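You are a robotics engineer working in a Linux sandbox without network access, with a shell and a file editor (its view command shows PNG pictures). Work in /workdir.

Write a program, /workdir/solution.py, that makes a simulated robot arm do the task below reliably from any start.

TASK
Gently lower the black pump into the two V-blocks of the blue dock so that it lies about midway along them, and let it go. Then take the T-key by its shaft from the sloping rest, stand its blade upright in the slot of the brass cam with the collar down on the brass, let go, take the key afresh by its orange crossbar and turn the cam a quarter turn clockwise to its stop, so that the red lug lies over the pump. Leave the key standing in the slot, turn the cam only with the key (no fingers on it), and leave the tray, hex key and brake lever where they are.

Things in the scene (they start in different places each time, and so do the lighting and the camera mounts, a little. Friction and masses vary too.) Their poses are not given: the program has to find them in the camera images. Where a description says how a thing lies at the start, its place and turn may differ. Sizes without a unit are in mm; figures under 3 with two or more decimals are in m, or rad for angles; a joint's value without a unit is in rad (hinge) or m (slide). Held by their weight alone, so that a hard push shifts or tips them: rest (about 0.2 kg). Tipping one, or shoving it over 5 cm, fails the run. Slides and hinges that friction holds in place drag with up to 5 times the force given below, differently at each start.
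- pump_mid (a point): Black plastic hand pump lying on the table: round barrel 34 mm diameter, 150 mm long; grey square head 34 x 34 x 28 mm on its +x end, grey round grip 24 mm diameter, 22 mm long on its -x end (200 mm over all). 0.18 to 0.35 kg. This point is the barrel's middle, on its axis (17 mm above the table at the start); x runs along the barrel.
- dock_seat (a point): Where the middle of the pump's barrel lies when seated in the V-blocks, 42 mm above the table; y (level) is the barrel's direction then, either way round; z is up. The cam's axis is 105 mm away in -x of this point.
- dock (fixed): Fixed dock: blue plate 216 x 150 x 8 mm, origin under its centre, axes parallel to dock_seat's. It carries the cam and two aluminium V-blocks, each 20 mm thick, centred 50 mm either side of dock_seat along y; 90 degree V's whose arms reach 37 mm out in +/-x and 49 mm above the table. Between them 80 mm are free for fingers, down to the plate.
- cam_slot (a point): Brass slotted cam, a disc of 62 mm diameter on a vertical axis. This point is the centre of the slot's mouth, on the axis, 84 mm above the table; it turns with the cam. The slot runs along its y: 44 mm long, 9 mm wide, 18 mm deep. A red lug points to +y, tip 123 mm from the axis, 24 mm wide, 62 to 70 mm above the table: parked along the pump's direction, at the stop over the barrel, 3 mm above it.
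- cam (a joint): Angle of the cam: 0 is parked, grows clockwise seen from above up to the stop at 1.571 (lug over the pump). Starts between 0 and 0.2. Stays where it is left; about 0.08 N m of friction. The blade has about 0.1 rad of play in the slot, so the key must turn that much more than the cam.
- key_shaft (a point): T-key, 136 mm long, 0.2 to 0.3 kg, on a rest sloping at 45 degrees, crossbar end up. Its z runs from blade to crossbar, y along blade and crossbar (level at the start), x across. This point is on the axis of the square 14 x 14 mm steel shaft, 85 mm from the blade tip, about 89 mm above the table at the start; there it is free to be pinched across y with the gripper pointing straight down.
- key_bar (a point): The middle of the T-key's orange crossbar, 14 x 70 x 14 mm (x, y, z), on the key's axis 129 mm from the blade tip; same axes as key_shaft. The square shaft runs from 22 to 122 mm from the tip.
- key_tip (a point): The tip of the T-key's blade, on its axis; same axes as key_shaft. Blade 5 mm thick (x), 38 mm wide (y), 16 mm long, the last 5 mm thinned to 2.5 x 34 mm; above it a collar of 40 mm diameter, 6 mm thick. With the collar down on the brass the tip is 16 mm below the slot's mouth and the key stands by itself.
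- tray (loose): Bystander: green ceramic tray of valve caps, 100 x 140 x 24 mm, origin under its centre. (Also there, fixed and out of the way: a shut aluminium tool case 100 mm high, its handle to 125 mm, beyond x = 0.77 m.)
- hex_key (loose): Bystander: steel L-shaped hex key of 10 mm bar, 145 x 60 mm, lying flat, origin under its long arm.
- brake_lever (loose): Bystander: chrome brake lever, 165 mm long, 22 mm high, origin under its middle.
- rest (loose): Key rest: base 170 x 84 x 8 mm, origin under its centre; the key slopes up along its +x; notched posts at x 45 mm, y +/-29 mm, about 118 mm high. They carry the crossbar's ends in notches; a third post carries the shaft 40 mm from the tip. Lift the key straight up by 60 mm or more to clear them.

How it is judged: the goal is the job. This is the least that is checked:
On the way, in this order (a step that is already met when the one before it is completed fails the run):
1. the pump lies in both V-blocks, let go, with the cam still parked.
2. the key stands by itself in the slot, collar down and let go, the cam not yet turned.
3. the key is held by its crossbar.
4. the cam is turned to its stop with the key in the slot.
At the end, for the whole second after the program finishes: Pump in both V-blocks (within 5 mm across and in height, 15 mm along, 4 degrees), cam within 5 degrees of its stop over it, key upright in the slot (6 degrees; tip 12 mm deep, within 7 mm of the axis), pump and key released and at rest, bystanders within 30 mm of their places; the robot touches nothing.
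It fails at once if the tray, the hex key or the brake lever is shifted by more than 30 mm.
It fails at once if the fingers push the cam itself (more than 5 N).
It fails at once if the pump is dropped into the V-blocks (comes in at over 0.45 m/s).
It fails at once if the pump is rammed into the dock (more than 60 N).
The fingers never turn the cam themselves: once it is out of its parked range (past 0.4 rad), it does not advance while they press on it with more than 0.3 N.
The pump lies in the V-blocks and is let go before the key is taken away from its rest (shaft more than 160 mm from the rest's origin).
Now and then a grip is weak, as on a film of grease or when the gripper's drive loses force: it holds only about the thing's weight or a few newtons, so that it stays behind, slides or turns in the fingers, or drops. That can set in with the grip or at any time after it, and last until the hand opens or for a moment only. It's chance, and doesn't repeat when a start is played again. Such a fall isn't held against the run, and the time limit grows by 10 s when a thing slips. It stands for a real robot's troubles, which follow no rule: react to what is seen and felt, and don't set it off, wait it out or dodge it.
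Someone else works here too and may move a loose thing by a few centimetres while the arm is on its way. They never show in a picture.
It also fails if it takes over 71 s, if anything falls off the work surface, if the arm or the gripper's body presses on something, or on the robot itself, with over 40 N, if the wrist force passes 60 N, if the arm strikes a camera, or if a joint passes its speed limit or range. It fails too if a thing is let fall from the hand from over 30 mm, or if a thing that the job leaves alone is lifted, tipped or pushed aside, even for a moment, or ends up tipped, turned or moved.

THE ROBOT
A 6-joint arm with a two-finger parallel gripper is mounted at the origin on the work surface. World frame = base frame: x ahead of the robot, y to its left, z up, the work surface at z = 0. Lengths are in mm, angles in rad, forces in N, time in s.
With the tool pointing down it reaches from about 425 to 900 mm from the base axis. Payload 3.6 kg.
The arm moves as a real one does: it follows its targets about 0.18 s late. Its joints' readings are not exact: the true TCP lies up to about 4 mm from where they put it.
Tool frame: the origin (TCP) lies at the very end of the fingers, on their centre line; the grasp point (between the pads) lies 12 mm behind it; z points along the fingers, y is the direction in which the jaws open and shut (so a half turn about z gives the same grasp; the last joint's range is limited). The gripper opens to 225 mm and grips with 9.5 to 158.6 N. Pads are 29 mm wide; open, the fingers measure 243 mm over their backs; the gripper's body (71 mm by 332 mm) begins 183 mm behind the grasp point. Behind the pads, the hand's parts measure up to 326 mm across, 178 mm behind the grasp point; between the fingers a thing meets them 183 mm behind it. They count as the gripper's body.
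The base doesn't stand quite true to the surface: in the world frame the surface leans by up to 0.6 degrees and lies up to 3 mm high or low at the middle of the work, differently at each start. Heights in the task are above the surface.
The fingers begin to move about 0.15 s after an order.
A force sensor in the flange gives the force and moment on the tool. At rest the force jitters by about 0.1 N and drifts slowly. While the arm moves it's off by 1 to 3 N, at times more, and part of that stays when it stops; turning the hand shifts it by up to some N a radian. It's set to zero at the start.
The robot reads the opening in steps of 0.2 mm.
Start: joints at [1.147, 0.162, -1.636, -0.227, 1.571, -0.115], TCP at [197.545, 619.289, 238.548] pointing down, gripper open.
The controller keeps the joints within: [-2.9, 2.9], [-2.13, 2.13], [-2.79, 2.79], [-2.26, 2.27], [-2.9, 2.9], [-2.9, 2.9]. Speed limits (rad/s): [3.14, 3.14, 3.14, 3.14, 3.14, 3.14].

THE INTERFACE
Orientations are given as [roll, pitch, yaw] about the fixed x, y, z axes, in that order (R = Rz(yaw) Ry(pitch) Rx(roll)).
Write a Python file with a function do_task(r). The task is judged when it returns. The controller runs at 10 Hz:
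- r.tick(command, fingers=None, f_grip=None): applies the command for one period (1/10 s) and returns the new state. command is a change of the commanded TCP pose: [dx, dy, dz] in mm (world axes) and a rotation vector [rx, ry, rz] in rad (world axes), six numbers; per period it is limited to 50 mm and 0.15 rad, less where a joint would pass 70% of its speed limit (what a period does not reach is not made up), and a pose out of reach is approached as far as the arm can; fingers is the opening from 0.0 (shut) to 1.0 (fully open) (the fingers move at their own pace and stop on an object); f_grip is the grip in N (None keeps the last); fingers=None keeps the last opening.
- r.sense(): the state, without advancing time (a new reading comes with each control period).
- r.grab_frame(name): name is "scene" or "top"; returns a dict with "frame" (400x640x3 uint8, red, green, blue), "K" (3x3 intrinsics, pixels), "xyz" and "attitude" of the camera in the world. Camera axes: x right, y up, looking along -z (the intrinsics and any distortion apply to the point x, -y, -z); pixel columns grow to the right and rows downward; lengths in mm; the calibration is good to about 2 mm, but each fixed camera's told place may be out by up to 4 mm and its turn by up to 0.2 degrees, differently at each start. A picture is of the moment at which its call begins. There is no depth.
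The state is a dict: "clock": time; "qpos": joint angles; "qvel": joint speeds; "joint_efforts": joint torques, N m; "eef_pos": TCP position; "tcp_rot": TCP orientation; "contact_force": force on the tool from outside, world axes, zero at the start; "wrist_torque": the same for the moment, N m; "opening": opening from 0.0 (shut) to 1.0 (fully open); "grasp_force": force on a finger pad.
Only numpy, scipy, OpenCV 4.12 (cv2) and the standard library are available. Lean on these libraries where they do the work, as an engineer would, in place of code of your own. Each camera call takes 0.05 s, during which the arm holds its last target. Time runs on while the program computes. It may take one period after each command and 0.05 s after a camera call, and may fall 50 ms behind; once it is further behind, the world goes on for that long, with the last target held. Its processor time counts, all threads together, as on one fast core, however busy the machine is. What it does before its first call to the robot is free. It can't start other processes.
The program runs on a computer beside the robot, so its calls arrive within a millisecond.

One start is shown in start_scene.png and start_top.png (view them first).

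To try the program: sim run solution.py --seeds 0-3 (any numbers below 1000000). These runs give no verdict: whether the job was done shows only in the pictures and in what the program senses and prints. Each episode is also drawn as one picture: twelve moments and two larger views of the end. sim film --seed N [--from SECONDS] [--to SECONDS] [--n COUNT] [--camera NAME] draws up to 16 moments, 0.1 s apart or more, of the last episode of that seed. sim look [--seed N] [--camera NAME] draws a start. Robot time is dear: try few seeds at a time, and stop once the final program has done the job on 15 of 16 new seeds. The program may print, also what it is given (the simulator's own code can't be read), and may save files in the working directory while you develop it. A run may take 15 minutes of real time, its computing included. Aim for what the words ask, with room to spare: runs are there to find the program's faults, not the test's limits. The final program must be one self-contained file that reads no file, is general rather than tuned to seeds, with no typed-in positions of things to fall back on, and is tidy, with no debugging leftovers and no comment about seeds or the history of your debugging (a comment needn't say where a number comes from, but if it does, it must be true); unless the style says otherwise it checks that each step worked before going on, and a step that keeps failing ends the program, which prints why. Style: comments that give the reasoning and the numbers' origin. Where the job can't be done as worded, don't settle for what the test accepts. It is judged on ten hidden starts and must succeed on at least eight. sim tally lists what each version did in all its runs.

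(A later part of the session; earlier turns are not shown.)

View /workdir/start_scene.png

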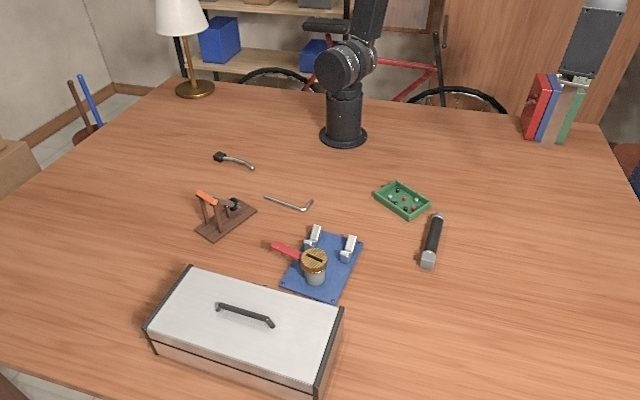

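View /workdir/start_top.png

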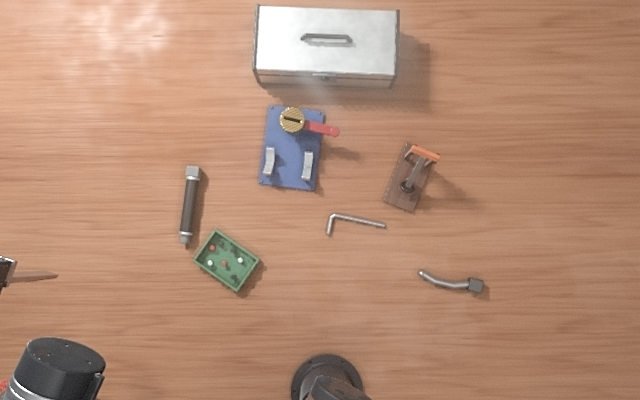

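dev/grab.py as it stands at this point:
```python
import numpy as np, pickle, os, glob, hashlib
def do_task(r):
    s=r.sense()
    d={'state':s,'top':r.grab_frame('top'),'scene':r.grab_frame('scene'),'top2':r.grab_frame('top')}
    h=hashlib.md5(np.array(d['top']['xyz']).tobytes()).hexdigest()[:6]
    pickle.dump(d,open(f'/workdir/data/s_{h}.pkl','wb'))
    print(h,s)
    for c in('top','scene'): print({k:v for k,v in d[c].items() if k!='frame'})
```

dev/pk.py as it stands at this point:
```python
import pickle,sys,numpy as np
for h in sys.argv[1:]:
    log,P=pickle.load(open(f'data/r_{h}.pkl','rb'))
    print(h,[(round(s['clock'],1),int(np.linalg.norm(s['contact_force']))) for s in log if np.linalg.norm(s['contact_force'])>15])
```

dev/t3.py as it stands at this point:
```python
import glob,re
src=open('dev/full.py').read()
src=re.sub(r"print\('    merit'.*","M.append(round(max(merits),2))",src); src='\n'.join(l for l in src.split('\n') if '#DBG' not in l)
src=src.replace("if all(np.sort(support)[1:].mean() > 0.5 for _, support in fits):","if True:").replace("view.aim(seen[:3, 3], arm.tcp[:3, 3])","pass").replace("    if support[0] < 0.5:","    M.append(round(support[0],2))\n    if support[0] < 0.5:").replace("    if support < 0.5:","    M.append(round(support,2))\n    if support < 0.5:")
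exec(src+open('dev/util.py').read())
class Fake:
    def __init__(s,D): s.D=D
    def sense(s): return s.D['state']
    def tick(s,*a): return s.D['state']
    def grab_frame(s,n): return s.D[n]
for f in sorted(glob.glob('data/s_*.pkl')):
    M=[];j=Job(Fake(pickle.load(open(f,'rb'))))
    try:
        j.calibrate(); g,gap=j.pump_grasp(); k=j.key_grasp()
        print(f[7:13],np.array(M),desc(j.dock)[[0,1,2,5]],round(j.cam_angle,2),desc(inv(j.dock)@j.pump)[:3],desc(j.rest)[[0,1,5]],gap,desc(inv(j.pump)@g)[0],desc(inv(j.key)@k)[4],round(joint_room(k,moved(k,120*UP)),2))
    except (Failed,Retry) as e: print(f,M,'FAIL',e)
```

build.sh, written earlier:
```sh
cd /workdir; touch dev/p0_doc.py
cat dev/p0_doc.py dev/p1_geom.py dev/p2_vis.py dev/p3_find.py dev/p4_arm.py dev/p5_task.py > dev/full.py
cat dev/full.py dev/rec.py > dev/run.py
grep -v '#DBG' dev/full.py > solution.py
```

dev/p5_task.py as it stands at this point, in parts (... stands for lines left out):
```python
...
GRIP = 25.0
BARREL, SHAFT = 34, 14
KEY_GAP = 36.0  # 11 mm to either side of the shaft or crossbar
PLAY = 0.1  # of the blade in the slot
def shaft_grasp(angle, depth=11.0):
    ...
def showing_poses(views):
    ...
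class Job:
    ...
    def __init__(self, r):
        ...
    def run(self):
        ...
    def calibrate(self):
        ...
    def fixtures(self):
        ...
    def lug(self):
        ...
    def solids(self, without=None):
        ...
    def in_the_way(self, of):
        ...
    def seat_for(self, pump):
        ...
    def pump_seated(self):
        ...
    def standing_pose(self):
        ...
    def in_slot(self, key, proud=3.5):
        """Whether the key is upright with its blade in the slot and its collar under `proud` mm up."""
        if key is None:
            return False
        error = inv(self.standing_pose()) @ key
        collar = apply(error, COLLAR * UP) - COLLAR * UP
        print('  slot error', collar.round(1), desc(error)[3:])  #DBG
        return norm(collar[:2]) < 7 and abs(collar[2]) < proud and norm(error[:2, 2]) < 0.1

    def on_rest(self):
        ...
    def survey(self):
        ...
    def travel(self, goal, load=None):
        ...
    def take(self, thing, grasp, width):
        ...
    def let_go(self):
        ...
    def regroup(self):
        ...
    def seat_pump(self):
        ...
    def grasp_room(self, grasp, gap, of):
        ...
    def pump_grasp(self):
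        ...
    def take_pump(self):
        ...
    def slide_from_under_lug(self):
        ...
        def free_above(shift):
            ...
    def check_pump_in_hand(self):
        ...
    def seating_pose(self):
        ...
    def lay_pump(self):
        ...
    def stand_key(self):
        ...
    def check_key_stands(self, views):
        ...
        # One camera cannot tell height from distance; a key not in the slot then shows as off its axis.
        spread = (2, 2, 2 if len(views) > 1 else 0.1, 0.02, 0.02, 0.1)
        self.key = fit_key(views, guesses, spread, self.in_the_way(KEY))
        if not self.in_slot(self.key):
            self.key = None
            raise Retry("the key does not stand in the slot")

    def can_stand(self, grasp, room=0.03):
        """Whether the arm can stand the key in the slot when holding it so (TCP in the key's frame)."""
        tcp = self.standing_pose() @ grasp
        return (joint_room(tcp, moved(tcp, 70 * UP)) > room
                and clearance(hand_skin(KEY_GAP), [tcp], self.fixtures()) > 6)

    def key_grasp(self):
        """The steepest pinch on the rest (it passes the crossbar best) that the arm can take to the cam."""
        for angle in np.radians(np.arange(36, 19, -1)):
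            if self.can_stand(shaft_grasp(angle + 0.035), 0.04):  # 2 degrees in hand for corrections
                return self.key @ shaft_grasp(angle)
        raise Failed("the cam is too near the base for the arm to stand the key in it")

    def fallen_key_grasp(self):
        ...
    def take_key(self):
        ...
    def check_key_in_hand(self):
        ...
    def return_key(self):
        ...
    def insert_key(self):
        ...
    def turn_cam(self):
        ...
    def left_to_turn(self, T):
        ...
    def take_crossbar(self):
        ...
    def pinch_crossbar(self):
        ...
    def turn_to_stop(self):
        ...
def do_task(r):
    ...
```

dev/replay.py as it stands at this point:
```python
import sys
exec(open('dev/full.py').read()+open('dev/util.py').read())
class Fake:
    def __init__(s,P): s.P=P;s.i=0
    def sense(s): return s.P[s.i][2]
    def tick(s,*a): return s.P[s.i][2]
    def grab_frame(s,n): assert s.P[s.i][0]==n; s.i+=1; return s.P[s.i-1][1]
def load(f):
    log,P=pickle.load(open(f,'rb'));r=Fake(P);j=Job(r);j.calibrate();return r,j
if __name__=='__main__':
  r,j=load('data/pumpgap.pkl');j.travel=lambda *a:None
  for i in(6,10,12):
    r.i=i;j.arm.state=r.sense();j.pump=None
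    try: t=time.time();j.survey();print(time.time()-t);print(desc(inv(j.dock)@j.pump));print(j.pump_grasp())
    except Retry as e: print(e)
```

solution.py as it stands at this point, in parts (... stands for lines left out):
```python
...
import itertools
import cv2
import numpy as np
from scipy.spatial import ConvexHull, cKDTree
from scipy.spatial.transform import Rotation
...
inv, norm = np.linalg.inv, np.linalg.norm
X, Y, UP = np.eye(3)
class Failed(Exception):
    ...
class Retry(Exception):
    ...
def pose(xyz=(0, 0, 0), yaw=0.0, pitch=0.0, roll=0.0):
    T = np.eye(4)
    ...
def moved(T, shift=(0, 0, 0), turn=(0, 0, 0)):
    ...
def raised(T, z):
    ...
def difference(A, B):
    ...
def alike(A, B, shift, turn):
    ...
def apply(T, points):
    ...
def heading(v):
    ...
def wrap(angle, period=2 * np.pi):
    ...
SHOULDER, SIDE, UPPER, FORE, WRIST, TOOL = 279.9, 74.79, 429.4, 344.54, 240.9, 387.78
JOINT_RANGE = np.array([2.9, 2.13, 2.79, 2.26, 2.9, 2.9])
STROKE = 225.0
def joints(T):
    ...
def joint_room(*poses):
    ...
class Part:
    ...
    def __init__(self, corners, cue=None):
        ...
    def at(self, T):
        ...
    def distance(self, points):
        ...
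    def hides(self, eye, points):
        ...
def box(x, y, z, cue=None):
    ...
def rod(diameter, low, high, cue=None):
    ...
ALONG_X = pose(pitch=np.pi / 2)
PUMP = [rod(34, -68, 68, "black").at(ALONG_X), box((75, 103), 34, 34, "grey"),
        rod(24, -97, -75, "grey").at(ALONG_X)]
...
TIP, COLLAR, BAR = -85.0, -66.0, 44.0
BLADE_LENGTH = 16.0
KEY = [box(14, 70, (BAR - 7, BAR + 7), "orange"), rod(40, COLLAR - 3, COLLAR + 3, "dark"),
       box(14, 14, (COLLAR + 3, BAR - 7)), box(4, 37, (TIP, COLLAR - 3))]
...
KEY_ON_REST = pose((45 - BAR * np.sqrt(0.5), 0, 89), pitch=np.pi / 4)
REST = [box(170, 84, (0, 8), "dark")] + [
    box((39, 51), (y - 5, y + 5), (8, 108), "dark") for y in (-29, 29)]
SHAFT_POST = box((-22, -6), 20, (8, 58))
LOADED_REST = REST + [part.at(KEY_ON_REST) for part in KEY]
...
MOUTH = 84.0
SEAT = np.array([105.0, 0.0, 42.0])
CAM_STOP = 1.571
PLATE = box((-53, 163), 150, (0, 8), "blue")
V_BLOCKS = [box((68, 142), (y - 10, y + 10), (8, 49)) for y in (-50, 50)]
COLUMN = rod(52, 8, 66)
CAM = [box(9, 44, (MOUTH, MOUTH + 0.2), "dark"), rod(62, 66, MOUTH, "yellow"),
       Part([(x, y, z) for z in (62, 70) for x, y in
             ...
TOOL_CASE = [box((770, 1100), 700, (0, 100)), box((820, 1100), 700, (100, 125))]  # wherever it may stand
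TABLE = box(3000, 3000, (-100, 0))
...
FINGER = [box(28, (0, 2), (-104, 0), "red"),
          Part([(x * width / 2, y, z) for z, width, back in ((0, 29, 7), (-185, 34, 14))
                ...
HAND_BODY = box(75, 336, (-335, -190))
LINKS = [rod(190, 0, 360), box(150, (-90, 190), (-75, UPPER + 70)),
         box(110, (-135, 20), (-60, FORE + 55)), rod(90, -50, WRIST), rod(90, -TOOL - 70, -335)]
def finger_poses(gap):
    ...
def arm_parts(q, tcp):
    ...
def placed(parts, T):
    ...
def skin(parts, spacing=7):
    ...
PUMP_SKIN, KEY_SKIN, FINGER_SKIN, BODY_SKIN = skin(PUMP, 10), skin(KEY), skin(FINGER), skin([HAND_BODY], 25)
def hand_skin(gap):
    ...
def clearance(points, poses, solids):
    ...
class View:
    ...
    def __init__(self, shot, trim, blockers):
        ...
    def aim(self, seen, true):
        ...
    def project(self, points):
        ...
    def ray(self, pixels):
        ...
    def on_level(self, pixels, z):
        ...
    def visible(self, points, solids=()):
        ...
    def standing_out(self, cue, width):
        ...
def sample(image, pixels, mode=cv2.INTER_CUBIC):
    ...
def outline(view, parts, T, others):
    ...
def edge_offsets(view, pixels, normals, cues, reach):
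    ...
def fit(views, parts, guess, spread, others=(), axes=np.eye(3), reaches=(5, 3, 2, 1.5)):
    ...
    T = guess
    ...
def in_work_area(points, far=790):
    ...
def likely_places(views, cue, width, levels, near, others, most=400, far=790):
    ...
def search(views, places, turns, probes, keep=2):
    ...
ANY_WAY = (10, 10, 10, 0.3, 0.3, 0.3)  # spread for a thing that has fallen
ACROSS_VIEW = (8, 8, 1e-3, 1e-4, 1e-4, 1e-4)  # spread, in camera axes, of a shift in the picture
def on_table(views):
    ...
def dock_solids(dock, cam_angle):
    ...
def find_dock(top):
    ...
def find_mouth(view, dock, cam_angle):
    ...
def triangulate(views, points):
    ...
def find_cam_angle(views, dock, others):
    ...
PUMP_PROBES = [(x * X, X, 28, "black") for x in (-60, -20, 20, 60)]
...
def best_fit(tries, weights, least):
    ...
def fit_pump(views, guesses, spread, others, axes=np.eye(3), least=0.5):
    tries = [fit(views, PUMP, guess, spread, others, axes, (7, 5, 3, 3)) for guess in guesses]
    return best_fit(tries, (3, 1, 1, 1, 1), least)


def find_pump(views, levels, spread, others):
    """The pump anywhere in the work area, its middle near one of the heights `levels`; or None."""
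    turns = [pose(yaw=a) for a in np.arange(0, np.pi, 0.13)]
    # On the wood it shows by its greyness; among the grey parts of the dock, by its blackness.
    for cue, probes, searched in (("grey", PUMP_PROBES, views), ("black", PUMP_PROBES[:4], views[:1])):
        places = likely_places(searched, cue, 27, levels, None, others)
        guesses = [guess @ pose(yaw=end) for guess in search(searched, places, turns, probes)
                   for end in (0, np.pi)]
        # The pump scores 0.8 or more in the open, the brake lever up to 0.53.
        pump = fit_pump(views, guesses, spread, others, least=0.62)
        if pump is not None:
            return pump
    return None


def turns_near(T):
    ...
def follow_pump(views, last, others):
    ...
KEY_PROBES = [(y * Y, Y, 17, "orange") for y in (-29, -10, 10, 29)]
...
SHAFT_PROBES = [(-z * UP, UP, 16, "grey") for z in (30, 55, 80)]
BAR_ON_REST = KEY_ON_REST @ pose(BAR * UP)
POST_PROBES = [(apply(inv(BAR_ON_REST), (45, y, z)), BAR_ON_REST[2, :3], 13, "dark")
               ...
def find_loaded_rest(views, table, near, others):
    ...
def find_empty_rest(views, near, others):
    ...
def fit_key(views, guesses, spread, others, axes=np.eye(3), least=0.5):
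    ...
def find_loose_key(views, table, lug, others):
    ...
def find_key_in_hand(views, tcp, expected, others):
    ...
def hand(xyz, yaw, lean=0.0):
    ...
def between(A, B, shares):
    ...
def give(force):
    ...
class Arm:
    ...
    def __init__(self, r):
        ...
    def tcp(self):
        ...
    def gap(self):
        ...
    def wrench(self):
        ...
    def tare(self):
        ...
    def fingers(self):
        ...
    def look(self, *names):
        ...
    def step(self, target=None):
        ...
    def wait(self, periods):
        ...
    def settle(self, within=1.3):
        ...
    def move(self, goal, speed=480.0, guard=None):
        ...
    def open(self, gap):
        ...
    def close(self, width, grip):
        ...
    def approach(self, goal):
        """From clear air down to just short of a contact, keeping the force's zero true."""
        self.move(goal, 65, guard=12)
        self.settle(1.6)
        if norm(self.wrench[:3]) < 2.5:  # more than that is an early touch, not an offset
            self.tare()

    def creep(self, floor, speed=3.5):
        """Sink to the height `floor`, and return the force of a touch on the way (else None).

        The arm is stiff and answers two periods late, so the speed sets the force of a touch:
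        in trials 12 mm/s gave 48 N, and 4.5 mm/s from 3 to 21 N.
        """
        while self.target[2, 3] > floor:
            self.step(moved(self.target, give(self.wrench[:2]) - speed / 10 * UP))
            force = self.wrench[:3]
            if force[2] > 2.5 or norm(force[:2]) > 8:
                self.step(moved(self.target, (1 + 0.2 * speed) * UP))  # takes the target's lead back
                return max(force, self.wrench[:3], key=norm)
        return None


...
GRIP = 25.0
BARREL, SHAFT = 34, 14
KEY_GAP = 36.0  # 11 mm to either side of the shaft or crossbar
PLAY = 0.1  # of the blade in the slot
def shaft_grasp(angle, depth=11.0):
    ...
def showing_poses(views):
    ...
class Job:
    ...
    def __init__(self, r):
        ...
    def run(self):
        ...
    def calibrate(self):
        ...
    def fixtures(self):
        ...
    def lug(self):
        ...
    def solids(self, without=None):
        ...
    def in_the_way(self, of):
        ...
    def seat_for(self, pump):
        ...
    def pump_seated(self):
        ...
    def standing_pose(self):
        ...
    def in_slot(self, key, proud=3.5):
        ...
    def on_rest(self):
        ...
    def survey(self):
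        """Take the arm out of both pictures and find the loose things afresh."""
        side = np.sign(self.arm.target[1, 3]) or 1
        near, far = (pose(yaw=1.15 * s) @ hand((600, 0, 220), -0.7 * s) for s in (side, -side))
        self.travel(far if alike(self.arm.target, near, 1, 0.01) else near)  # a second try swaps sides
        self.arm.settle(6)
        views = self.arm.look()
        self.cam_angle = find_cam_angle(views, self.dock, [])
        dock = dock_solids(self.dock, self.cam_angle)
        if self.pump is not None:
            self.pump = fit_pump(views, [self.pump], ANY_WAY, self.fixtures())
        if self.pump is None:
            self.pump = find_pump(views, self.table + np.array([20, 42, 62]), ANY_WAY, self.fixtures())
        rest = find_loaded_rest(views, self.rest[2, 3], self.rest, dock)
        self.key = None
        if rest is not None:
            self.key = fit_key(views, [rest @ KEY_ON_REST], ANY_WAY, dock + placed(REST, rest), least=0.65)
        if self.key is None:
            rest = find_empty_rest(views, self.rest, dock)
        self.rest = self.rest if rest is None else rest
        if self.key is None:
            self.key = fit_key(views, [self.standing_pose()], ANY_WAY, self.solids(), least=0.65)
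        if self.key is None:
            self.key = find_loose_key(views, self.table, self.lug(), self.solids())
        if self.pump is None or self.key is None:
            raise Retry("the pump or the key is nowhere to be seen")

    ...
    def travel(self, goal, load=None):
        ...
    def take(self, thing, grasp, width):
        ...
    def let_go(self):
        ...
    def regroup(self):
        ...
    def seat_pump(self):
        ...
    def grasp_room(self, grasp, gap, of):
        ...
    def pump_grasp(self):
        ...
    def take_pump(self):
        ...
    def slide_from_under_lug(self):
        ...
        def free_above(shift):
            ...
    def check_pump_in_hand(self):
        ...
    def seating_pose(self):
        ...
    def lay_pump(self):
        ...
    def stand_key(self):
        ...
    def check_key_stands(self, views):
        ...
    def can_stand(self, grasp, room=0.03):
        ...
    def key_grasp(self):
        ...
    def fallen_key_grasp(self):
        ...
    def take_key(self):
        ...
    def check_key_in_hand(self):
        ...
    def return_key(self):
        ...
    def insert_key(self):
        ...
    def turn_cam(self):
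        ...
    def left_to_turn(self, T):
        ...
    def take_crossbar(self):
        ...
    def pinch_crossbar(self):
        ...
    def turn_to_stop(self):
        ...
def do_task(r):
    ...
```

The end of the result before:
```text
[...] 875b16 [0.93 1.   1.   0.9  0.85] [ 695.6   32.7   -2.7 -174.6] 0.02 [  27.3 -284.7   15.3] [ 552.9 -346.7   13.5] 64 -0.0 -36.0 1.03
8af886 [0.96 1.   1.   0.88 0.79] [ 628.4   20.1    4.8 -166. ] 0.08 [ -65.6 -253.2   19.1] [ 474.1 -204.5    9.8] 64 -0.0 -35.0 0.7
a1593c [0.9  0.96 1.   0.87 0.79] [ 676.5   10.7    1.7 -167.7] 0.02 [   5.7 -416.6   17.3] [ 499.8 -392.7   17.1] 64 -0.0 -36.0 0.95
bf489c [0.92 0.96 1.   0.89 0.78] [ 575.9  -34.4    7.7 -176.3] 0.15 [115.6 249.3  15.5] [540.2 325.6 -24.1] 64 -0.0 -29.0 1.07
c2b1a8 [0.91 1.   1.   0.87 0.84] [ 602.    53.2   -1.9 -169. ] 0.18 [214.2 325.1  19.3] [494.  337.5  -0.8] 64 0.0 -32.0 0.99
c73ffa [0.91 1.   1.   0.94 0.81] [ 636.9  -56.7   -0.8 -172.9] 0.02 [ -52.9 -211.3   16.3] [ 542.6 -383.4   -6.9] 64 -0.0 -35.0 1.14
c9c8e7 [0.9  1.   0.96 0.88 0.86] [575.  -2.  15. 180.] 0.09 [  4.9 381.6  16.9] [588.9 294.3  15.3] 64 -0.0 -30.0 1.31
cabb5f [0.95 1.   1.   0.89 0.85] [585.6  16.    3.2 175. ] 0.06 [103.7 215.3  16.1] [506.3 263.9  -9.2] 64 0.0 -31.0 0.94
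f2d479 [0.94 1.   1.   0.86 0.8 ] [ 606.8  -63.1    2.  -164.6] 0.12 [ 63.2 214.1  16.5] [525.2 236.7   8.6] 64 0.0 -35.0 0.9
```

```bash
cd /workdir; python3 - <<'E'
exec(open('dev/ed.py').read())
edit('dev/p5_task.py',("shaft_grasp(angle + 0.035), 0.04):  # 2 degrees in hand for corrections","shaft_grasp(angle + 0.025), 0.03):  # leaves room for corrections"),("np.arange(36, 19, -1)","np.arange(36, 18, -0.5)"),("grasp, room=0.03)","grasp, room=0.02)"))
E
sh dev/build.sh; for h in 0575c4 477471; do n=$(ls -tr data/s_*.pkl | grep -n $h | cut -d: -f1); sim run dev/run.py --seeds $((99+n)) | grep -v -e 'slot error' -e merit | cut -c1-170; done
```

```text
seed 111: ran (39.78 s, 0.28 s of it while the program computed)
  peaks (forces smoothed over 0.04 s; joint_speed as a share of its limit): {'wrist_N': 13.07, 'joint_speed': 0.41}
  printed:
      fingers [(array([ 3.6, -7.9,  0.5]), array([0.  , 0.81, 0.51, 0.89])), (array([-0.4, -1.8,  1.2]), array([0.76, 0.99, 0.15, 0.74]))]
      mouth miss [ 0.02 -0.01]
      found [ 523.   -10.4   -0.6    0.     0.  -174.8] 0.124 [614.3 253.4  15.1  -0.   -0.  128.6] [ 514.  -379.1    0.8   -0.    -0.    20. ]
      seat error [ 254.3 -220.   -26.3   -0.    -0.    33.3]
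      pump again [-0.2 -0.1 -0.   0.   0.   0.4] 64 [  -0.    0.   -9.  180.   -0. -180.]
      pump in hand [ 0.3  0.   1.1 -0.   0.6 -0. ]
      pump touch [1.88 0.12 3.39] 1.7 12.775
      seat error [ 0.4 -0.8  0.   0.  -0.  -0.4]
    14.0 s, seating the pump: done
      key again [-0.2 -1.1 -0.2  0.5  0.  -0.5] [ -2.4   0.  -30.  180.  -22.    0. ]
      key in hand [ 0.3  0.1  3.3 -0.  -1.   0. ] 22.775
      key touch [-0.87 -0.18  6.05] 1.3 27.875
      key in hand [-0.1  0.2  0.1 -0.   0.5  0. ] 27.875
    29.3 s, standing the key: done
      stop -0.073 [-1.61 -3.4   0.64  0.04  0.02  0.5 ] 0.12
      cam 1.59 True
      seat error [ 0.5 -0.9  0.   0.  -0.  -0.4]
    38.4 s, turning the cam: done
    Finished. As seen: pump 0.5 mm from midway, cam at 1.59 rad.
    log 0575c4
seed 111 drawn, picture: /workdir/pics/film_65_111.png
1 run
seed 122: ran (41.38 s, 0.28 s of it while the program computed)
  peaks (forces smoothed over 0.04 s; joint_speed as a share of its limit): {'wrist_N': 10.17, 'joint_speed': 0.45}; upsets: ['pump was moved 25 mm at 1.9 s']
  printed:
      fingers [(array([-1. , -4.4, -0.1]), array([0.  , 0.84, 0.77, 0.74])), (array([ 1. , -1. , -0.8]), array([0.69, 0.9 , 0.03, 0.77]))]
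      mouth miss [-0.18  0.06]
      found [638.8 -37.6  -1.8  -0.   -0.  169.9] 0.102 [ 529.2  311.6   13.8   -0.    -0.  -114.6] [ 529.  -392.9   -2.9   -0.    -0.   -13.4]
      seat error [-324.5  -64.4  -26.4    0.    -0.   -14.4]
      pump again [21.9 15.4 -0.  -0.   0.   0.2] 64 [  -0.    0.   -9.  180.   -0. -180.]
      pump again [ 2.4 -7.8 -0.   0.   0.  -1. ] 64 [  -0.    0.   -9.  180.   -0. -180.]
      pump again [ 0.2  0.  -0.  -0.  -0.   0.3] 64 [  0.   0.  -9. 180.   0. 180.]
      pump in hand [-1.1 -0.1  2.2 -0.  -1.8 -0. ]
      pump touch [ 1.44 -0.5   2.77] 0.9 14.675
      seat error [ 0.6 -0.6 -0.   0.   0.   0.4]
    15.9 s, seating the pump: done
      key again [-0.1  0.5 -0.1 -0.1 -0.   0.1] [ -0.9  -0.  -17.  180.  -35.    0. ]
      key in hand [-0.9 -0.2  5.7 -0.  -0.4 -0.1] 24.275
      key touch [-0.76  1.25  4.64] 0.5 29.575
      key in hand [ 0.3  0.3  0.3  0.1  0.1 -0. ] 29.575
    31.0 s, standing the key: done
      stop -0.03 [ 0.05 -0.32 -1.31  0.91 -0.96  0.7 ] 0.13
      cam 1.596 True
      seat error [ 1.4 -0.6 -0.   0.  -0.   0.5]
    40.0 s, turning the cam: done
    Finished. As seen: pump 1.4 mm from midway, cam at 1.60 rad.
    log 7a6250
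seed 122 drawn, picture: /workdir/pics/film_66_122.png
1 run
```

```bash
cd /workdir; md5sum solution.py; grep -n -i -e DBG -e seed -e 'REL' solution.py | head; s=$(sim run dev/grab.py --seeds 120-124 | awk '/^seed/{s=$2} /477471/{print s+0}'); sim run solution.py --seeds $s; sim run solution.py --seeds 200-203
```

```text
0e4e4169e8aec12d036d467aa2aae4d1  solution.py
5:before it is taken and while it is held, is set down by touch, and is checked after release.
150:PUMP += [rod(35, x - 3.5, x + 3.5, "bright").at(ALONG_X) for x in (-71.5, 71.5)]  # the barrel's end rings
741:BARREL, SHAFT = 34, 14
827:        self.pump = find_pump(first, [self.table + BARREL / 2], on_table(first), self.fixtures())
982:        """Across the barrel's middle; off-centre or less open only where something is in the way."""
1017:        self.take(pump, pump @ inv(last) @ grasp, BARREL)
1018:        # The jaws centre the barrel, its roll is of no account, and a slope under 0.06 is camera error.
1038:        points = np.vstack([load, hand_skin(BARREL)])
seed 123: ran (41.85 s, 0.3 s of it while the program computed)
  peaks (forces smoothed over 0.04 s; joint_speed as a share of its limit): {'wrist_N': 30.32, 'joint_speed': 0.39}; upsets: ['pump was moved 18 mm at 4.9 s']
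  printed:
    16.6 s, seating the pump: done
    31.4 s, standing the key: done
    40.5 s, turning the cam: done
    Finished. As seen: pump 6.5 mm from midway, cam at 1.57 rad.
seed 123 drawn, picture: /workdir/pics/film_72_123.png
1 run
seed 200: ran (40.47 s, 0.27 s of it while the program computed)
  peaks (forces smoothed over 0.04 s; joint_speed as a share of its limit): {'wrist_N': 11.26, 'joint_speed': 0.5}
  printed:
    15.0 s, seating the pump: done
    30.0 s, standing the key: done
    39.1 s, turning the cam: done
    Finished. As seen: pump 2.5 mm from midway, cam at 1.60 rad.
seed 201: ran (39.88 s, 0.28 s of it while the program computed)
  peaks (forces smoothed over 0.04 s; joint_speed as a share of its limit): {'wrist_N': 8.5, 'joint_speed': 0.43}
  printed:
    14.5 s, seating the pump: done
    29.5 s, standing the key: done
    38.5 s, turning the cam: done
    Finished. As seen: pump 3.3 mm from midway, cam at 1.58 rad.
seed 202: ran (41.98 s, 0.28 s of it while the program computed)
  peaks (forces smoothed over 0.04 s; joint_speed as a share of its limit): {'wrist_N': 9.19, 'joint_speed': 0.54}
  printed:
    16.0 s, seating the pump: done
    31.3 s, standing the key: done
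    40.6 s, turning the cam: done
    Finished. As seen: pump 3.5 mm from midway, cam at 1.61 rad.
seed 203: ran (42.73 s, 0.28 s of it while the program computed)
  peaks (forces smoothed over 0.04 s; joint_speed as a share of its limit): {'wrist_N': 17.8, 'joint_speed': 0.49}; upsets: ['pump was moved 23 mm at 4.2 s']
  printed:
    17.1 s, seating the pump: done
    32.1 s, standing the key: done
    41.4 s, turning the cam: done
    Finished. As seen: pump 0.3 mm from midway, cam at 1.59 rad.
seed 200 drawn, picture: /workdir/pics/film_76_200.png
seed 201 drawn, picture: /workdir/pics/film_76_201.png
seed 202 drawn, picture: /workdir/pics/film_76_202.png
seed 203 drawn, picture: /workdir/pics/film_76_203.png
4 run
```

```bash
cd /workdir; sim film --seed 123 --from 6.5 --to 16 --n 16 --camera scene; cp "$(ls -t pics/*.png | head -1)" dev/z.png
```

View /workdir/dev/z.png

```text
picture: /workdir/pics/part_0_123.png
```

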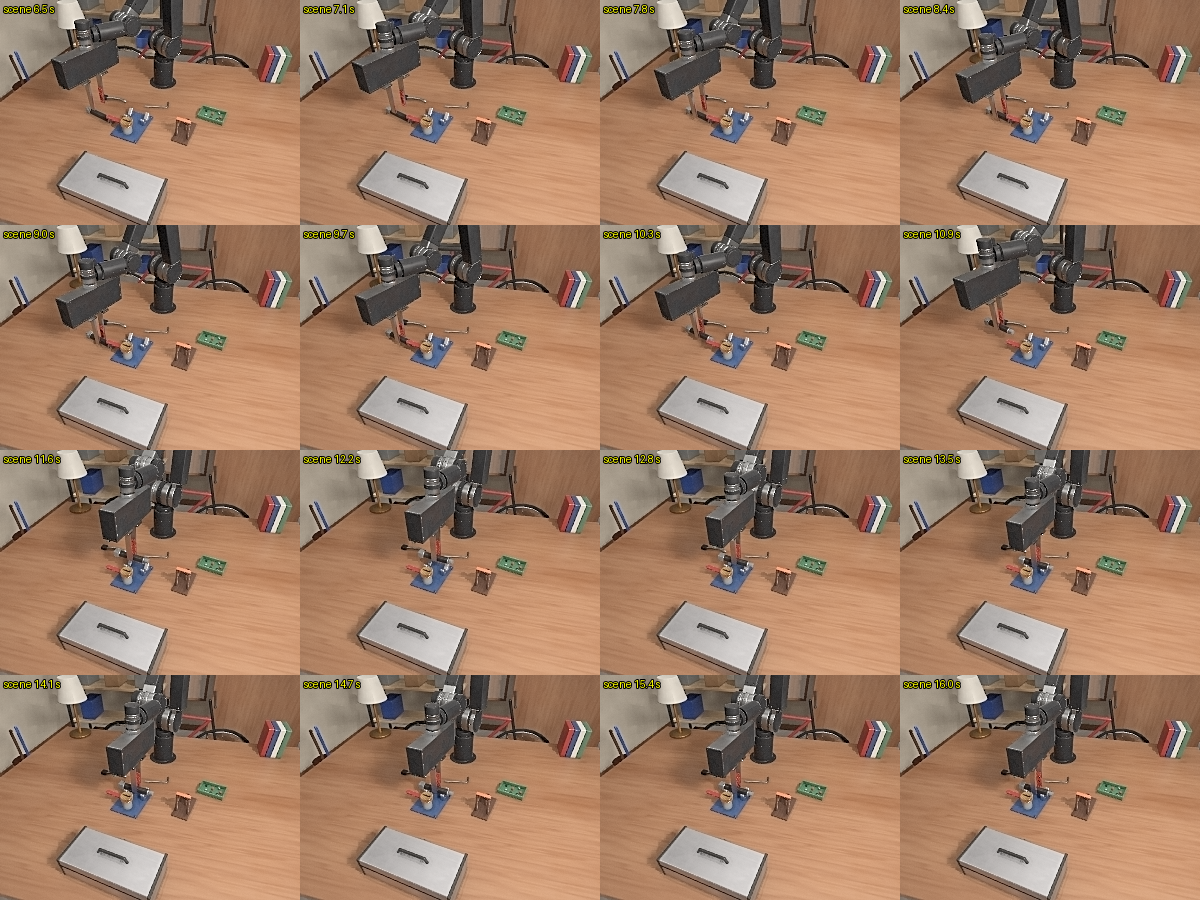

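```bash
cd /workdir; sim run dev/run.py --seeds 123 | grep -v -e 'slot error' | cut -c1-170; python3 dev/pk.py 477471
```

```text
seed 123: ran (43.81 s, 0.31 s of it while the program computed)
  peaks (forces smoothed over 0.04 s; joint_speed as a share of its limit): {'wrist_N': 28.17, 'joint_speed': 0.39}; upsets: ['pump was moved 18 mm at 4.9 s']
  printed:
      fingers [(array([2.3, 2.6, 0.2]), array([0.05, 0.88, 0.45, 0.85])), (array([-0.8, -1.5,  1.4]), array([0.85, 0.91, 0.59, 0.51]))]
      mouth miss [ 0.26 -0.08]
        merit (3, 1, 1, 1, 1) [0.62 0.58 0.32 0.34] [0.92 0.26 0.07 0.76 0.52]
        merit (2, 0, 0, 2, 1, 1, 0) [0.82 0.81 0.48 0.56 0.56 0.55] [0.8  0.83 0.83 0.88 0.65 0.88 0.58]
      found [536.1 -81.3   2.3  -0.   -0.  169.3] 0.058 [ 428.6 -284.6   19.1   -0.    -0.    68.5] [468.2 202.9   2.5  -0.    0.  -13. ]
      seat error [-219.7  -37.   -25.1   -0.    -0.   -10.8]
        merit (3, 1, 1, 1, 1) [0.65 0.64] [0.89 0.27 0.78 0.29 0.53]
      pump again [ 71.7 -16.   -0.    0.    0.    1. ] 64 [  -0.    0.   -9.  180.   -0. -180.]
        merit (3, 1, 1, 1, 1) [0.7  0.57] [0.98 0.15 0.4  0.69 0.75]
      pump again [-43.3  -0.2  -0.    0.    0.   -0.5] 64 [  0.   0.  -9. 180.   0. 180.]
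        merit (3, 1, 1, 1, 1) [0.62 0.7 ] [0.98 0.18 0.3  0.82 0.69]
      pump again [ 0.3 -0.1  0.   0.   0.  -0.5] 64 [  0.   0.  -9. 180.   0. 180.]
      slide [-25.02 -16.55  -0.  ]
        merit (3, 1, 1, 1, 1) [0.51 0.6  0.69 0.55 0.65 0.32 0.4 ] [0.98 0.02 0.14 0.69 1.  ]
      pump in hand [ 0.9 -0.1 -0.9  0.  -0.1  0. ]
      pump touch [-16.07   5.73  25.13] 1.5 17.2083
        merit (3, 1, 1, 1, 1) [0.62 0.6 ] [0.87 0.09 0.   0.75 0.91]
      seat error [ 0.1 -1.5  0.  -0.   0.   0.2]
    18.4 s, seating the pump: done
        merit (2, 0, 0, 2, 1, 1, 0) [0.52 0.55 0.5  0.85] [0.89 0.83 0.83 0.91 0.55 0.95 0.25]
      key again [ 0.1  0.3  0.1  0.4  0.  -0.4] [ -2.1   0.  -29.  180.  -25.    0. ]
        merit (3, 2, 1, 0) [0.86] [0.97 0.69 0.88 0.89]
      key in hand [-0.3  0.7  1.6 -0.   0.5 -0. ] 26.6083
      key touch [-1.25  0.82  6.97] 0.6 31.9083
        merit (3, 2, 1, 0) [0.89] [0.92 0.85 0.87 0.  ]
      key in hand [0.4 0.1 0.5 0.  0.1 0. ] 31.9083
        merit (3, 2, 1, 0) [0.87 0.92] [0.89 0.96 0.93 0.  ]
    33.3 s, standing the key: done
      stop -0.033 [ 1.34 -2.15  7.95 -0.01  1.12  0.72] 0.15
      cam 1.598 True
        merit (3, 2, 1, 0) [0.92 0.94] [0.93 1.   0.87 0.  ]
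        merit (3, 1, 1, 1, 1) [0.4  0.56] [0.84 0.3  0.54 0.56 0.  ]
      seat error [-6.3  0.2 -0.  -0.   0.   1.3]
    42.5 s, turning the cam: done
    Finished. As seen: pump 6.3 mm from midway, cam at 1.60 rad.
    log 477471
seed 123 drawn, picture: /workdir/pics/film_77_123.png
1 run
477471 [(17.1, 16), (17.2, 26), (17.3, 26)]
```

```bash
cd /workdir; python3 - <<'E'
exec(open('dev/ed.py').read())
edit('dev/p3_find.py',('''    tries = [fit(views, PUMP, guess, spread, others, axes, (7, 5, 3, 3)) for guess in guesses]
    return best_fit(tries, (3, 1, 1, 1, 1), least)
''','''    weights, reaches = (3, 1, 1, 1, 1), (7, 5, 3, 3)
    tries = [fit(views, PUMP, guess, spread, others, axes, reaches) for guess in guesses]
    rough = best_fit(tries, weights, 0.3)
    if rough is not None and best_fit(tries, weights, 0.8) is None:
        # The barrel's long edges fit just as well end for end, or slid along. A doubtful fit is
        # tried in those ways too, and gives way to one that is clearly better.
        for x, end in itertools.product((0, -20, 20, -40, 40), (0, np.pi)):
            pump, support = fit(views, PUMP, rough @ pose(x * X, end), spread, others, axes, reaches)
            tries.append((pump, 0.92 * support))
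    return best_fit(tries, weights, least)
'''),("        # The pump scores 0.8 or more in the open, the brake lever up to 0.53.\n","        # The pump scores 0.8 or more in the open, the brake lever about 0.5.\n"),("least=0.62)","least=0.65)"))
edit('dev/p4_arm.py',("floor, speed=3.5)","floor, speed=2.5)"),("in trials 12 mm/s gave 48 N, and 4.5 mm/s from 3 to 21 N.","with the pump, 12 mm/s gave 48 N and 3.5 mm/s up to 30 N. The key touched with under 10 N\n        at 4.5 mm/s."))
E
sh dev/build.sh; OMP_NUM_THREADS=1 python3 dev/t3.py | awk '{print $1,$2,$3,$4,$5,$6,$7,$8,$9}' | grep -e FAIL -e 477471; python3 - <<'E' | grep -v merit
exec(open('dev/replay.py').read().split("if __name__")[0])
r,j=load('data/r_477471.pkl')
for i in (4,5,6):
    r.i=i;j.arm.state=r.sense();j.pump=follow_pump(j.arm.look('scene'),j.pump,j.in_the_way(PUMP));print(desc(j.pump))
for f in('pumpgap','pumpgap2'):
    r,j=load(f'data/{f}.pkl');j.travel=lambda *a:None;r.i=6;j.arm.state=r.sense();j.pump=None
    try:j.survey()
    except Retry as e:print(e)
E
md5sum solution.py; sim run solution.py --seeds 300-303
```

```text
477471 [0.88 0.96 1. 0.52 0.52 0.77 0.83] [538.2
  fingers [(array([2.3, 2.6, 0.2]), array([0.05, 0.88, 0.45, 0.85])), (array([-0.8, -1.5,  1.4]), array([0.85, 0.91, 0.59, 0.51]))]
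  mouth miss [ 0.26 -0.08]
  found [536.1 -81.3   2.3  -0.   -0.  169.3] 0.058 [ 439.2 -257.5   19.4    0.     0.  -110.9] [468.2 202.9   2.5  -0.    0.  -13. ]
[ 455.1 -263.1   19.4    0.     0.  -111.2]
[ 455.  -263.6   19.4    0.     0.  -111.5]
[ 455.1 -263.    19.4    0.     0.  -111.7]
  fingers [(array([ 7.4, -0.4,  0.8]), array([0.  , 0.84, 0.44, 0.87])), (array([-0.4,  1. ,  0.1]), array([0.75, 0.94, 0.  , 0.81]))]
  mouth miss [ 0.13 -0.03]
  found [627.   14.1  -3.7  -0.   -0.  166. ] 0.126 [ 664.1 -263.4   10.6   -0.    -0.   105.7] [545.1 236.6  -3.3  -0.   -0.  -39.3]
  survey 0.139 [582.5 -30.8  23.9  21.   -1.7  83.9] [556.1 227.6  86.1   1.3  45.  -37.9] [545.  236.6  -3.5  -0.   -0.  -39.4]
  fingers [(array([ 7.4, -0.4,  0.8]), array([0.  , 0.84, 0.44, 0.87])), (array([-0.4,  1. ,  0.1]), array([0.75, 0.94, 0.  , 0.81]))]
  mouth miss [ 0.13 -0.03]
  found [627.   14.1  -3.7  -0.   -0.  166. ] 0.126 [ 664.1 -263.4   10.6   -0.    -0.   105.7] [545.1 236.6  -3.3  -0.   -0.  -39.3]
  survey 0.104 None [556.2 227.9  86.2   0.8  44.8 -38.1] [545.  236.6  -3.5  -0.   -0.  -39.2]
the pump or the key is nowhere to be seen
67b5e121d432cac60974f9599f898fb8  solution.py
seed 300: ran (43.32 s, 0.37 s of it while the program computed)
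  peaks (forces smoothed over 0.04 s; joint_speed as a share of its limit): {'wrist_N': 7.3, 'joint_speed': 0.44}; upsets: ['pump was moved 15 mm at 5.3 s']
  printed:
    17.7 s, seating the pump: done
    33.0 s, standing the key: done
    42.0 s, turning the cam: done
    Finished. As seen: pump 3.1 mm from midway, cam at 1.56 rad.
seed 301: ran (55.35 s, 2.05 s of it while the program computed)
  peaks (forces smoothed over 0.04 s; joint_speed as a share of its limit): {'wrist_N': 10.28, 'joint_speed': 0.5}; upsets: ['pump was moved 23 mm at 4.7 s']
  printed:
    15.3 s, seating the pump: done
    42.7 s, standing the key: the blade does not find the slot
    43.5 s, standing the key: the key has turned or slid too far in the fingers
    51.8 s, standing the key: the key is no longer where it was
    Stopped: the key has fallen where the hand cannot take it by the shaft
seed 302: ran (41.68 s, 0.43 s of it while the program computed)
  peaks (forces smoothed over 0.04 s; joint_speed as a share of its limit): {'wrist_N': 10.4, 'joint_speed': 0.48}; upsets: ['pump was moved 35 mm at 1.3 s']
  printed:
    16.2 s, seating the pump: done
    31.2 s, standing the key: done
    40.3 s, turning the cam: done
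    Finished. As seen: pump 1.3 mm from midway, cam at 1.59 rad.
seed 303: ran (39.73 s, 0.53 s of it while the program computed)
  peaks (forces smoothed over 0.04 s; joint_speed as a share of its limit): {'wrist_N': 8.87, 'joint_speed': 0.49}
  printed:
    14.3 s, seating the pump: done
    29.2 s, standing the key: done
    38.3 s, turning the cam: done
    Finished. As seen: pump 1.5 mm from midway, cam at 1.58 rad.
seed 300 drawn, picture: /workdir/pics/film_81_300.png
seed 301 drawn, picture: /workdir/pics/film_81_301.png
seed 302 drawn, picture: /workdir/pics/film_81_302.png
seed 303 drawn, picture: /workdir/pics/film_81_303.png
4 run
```

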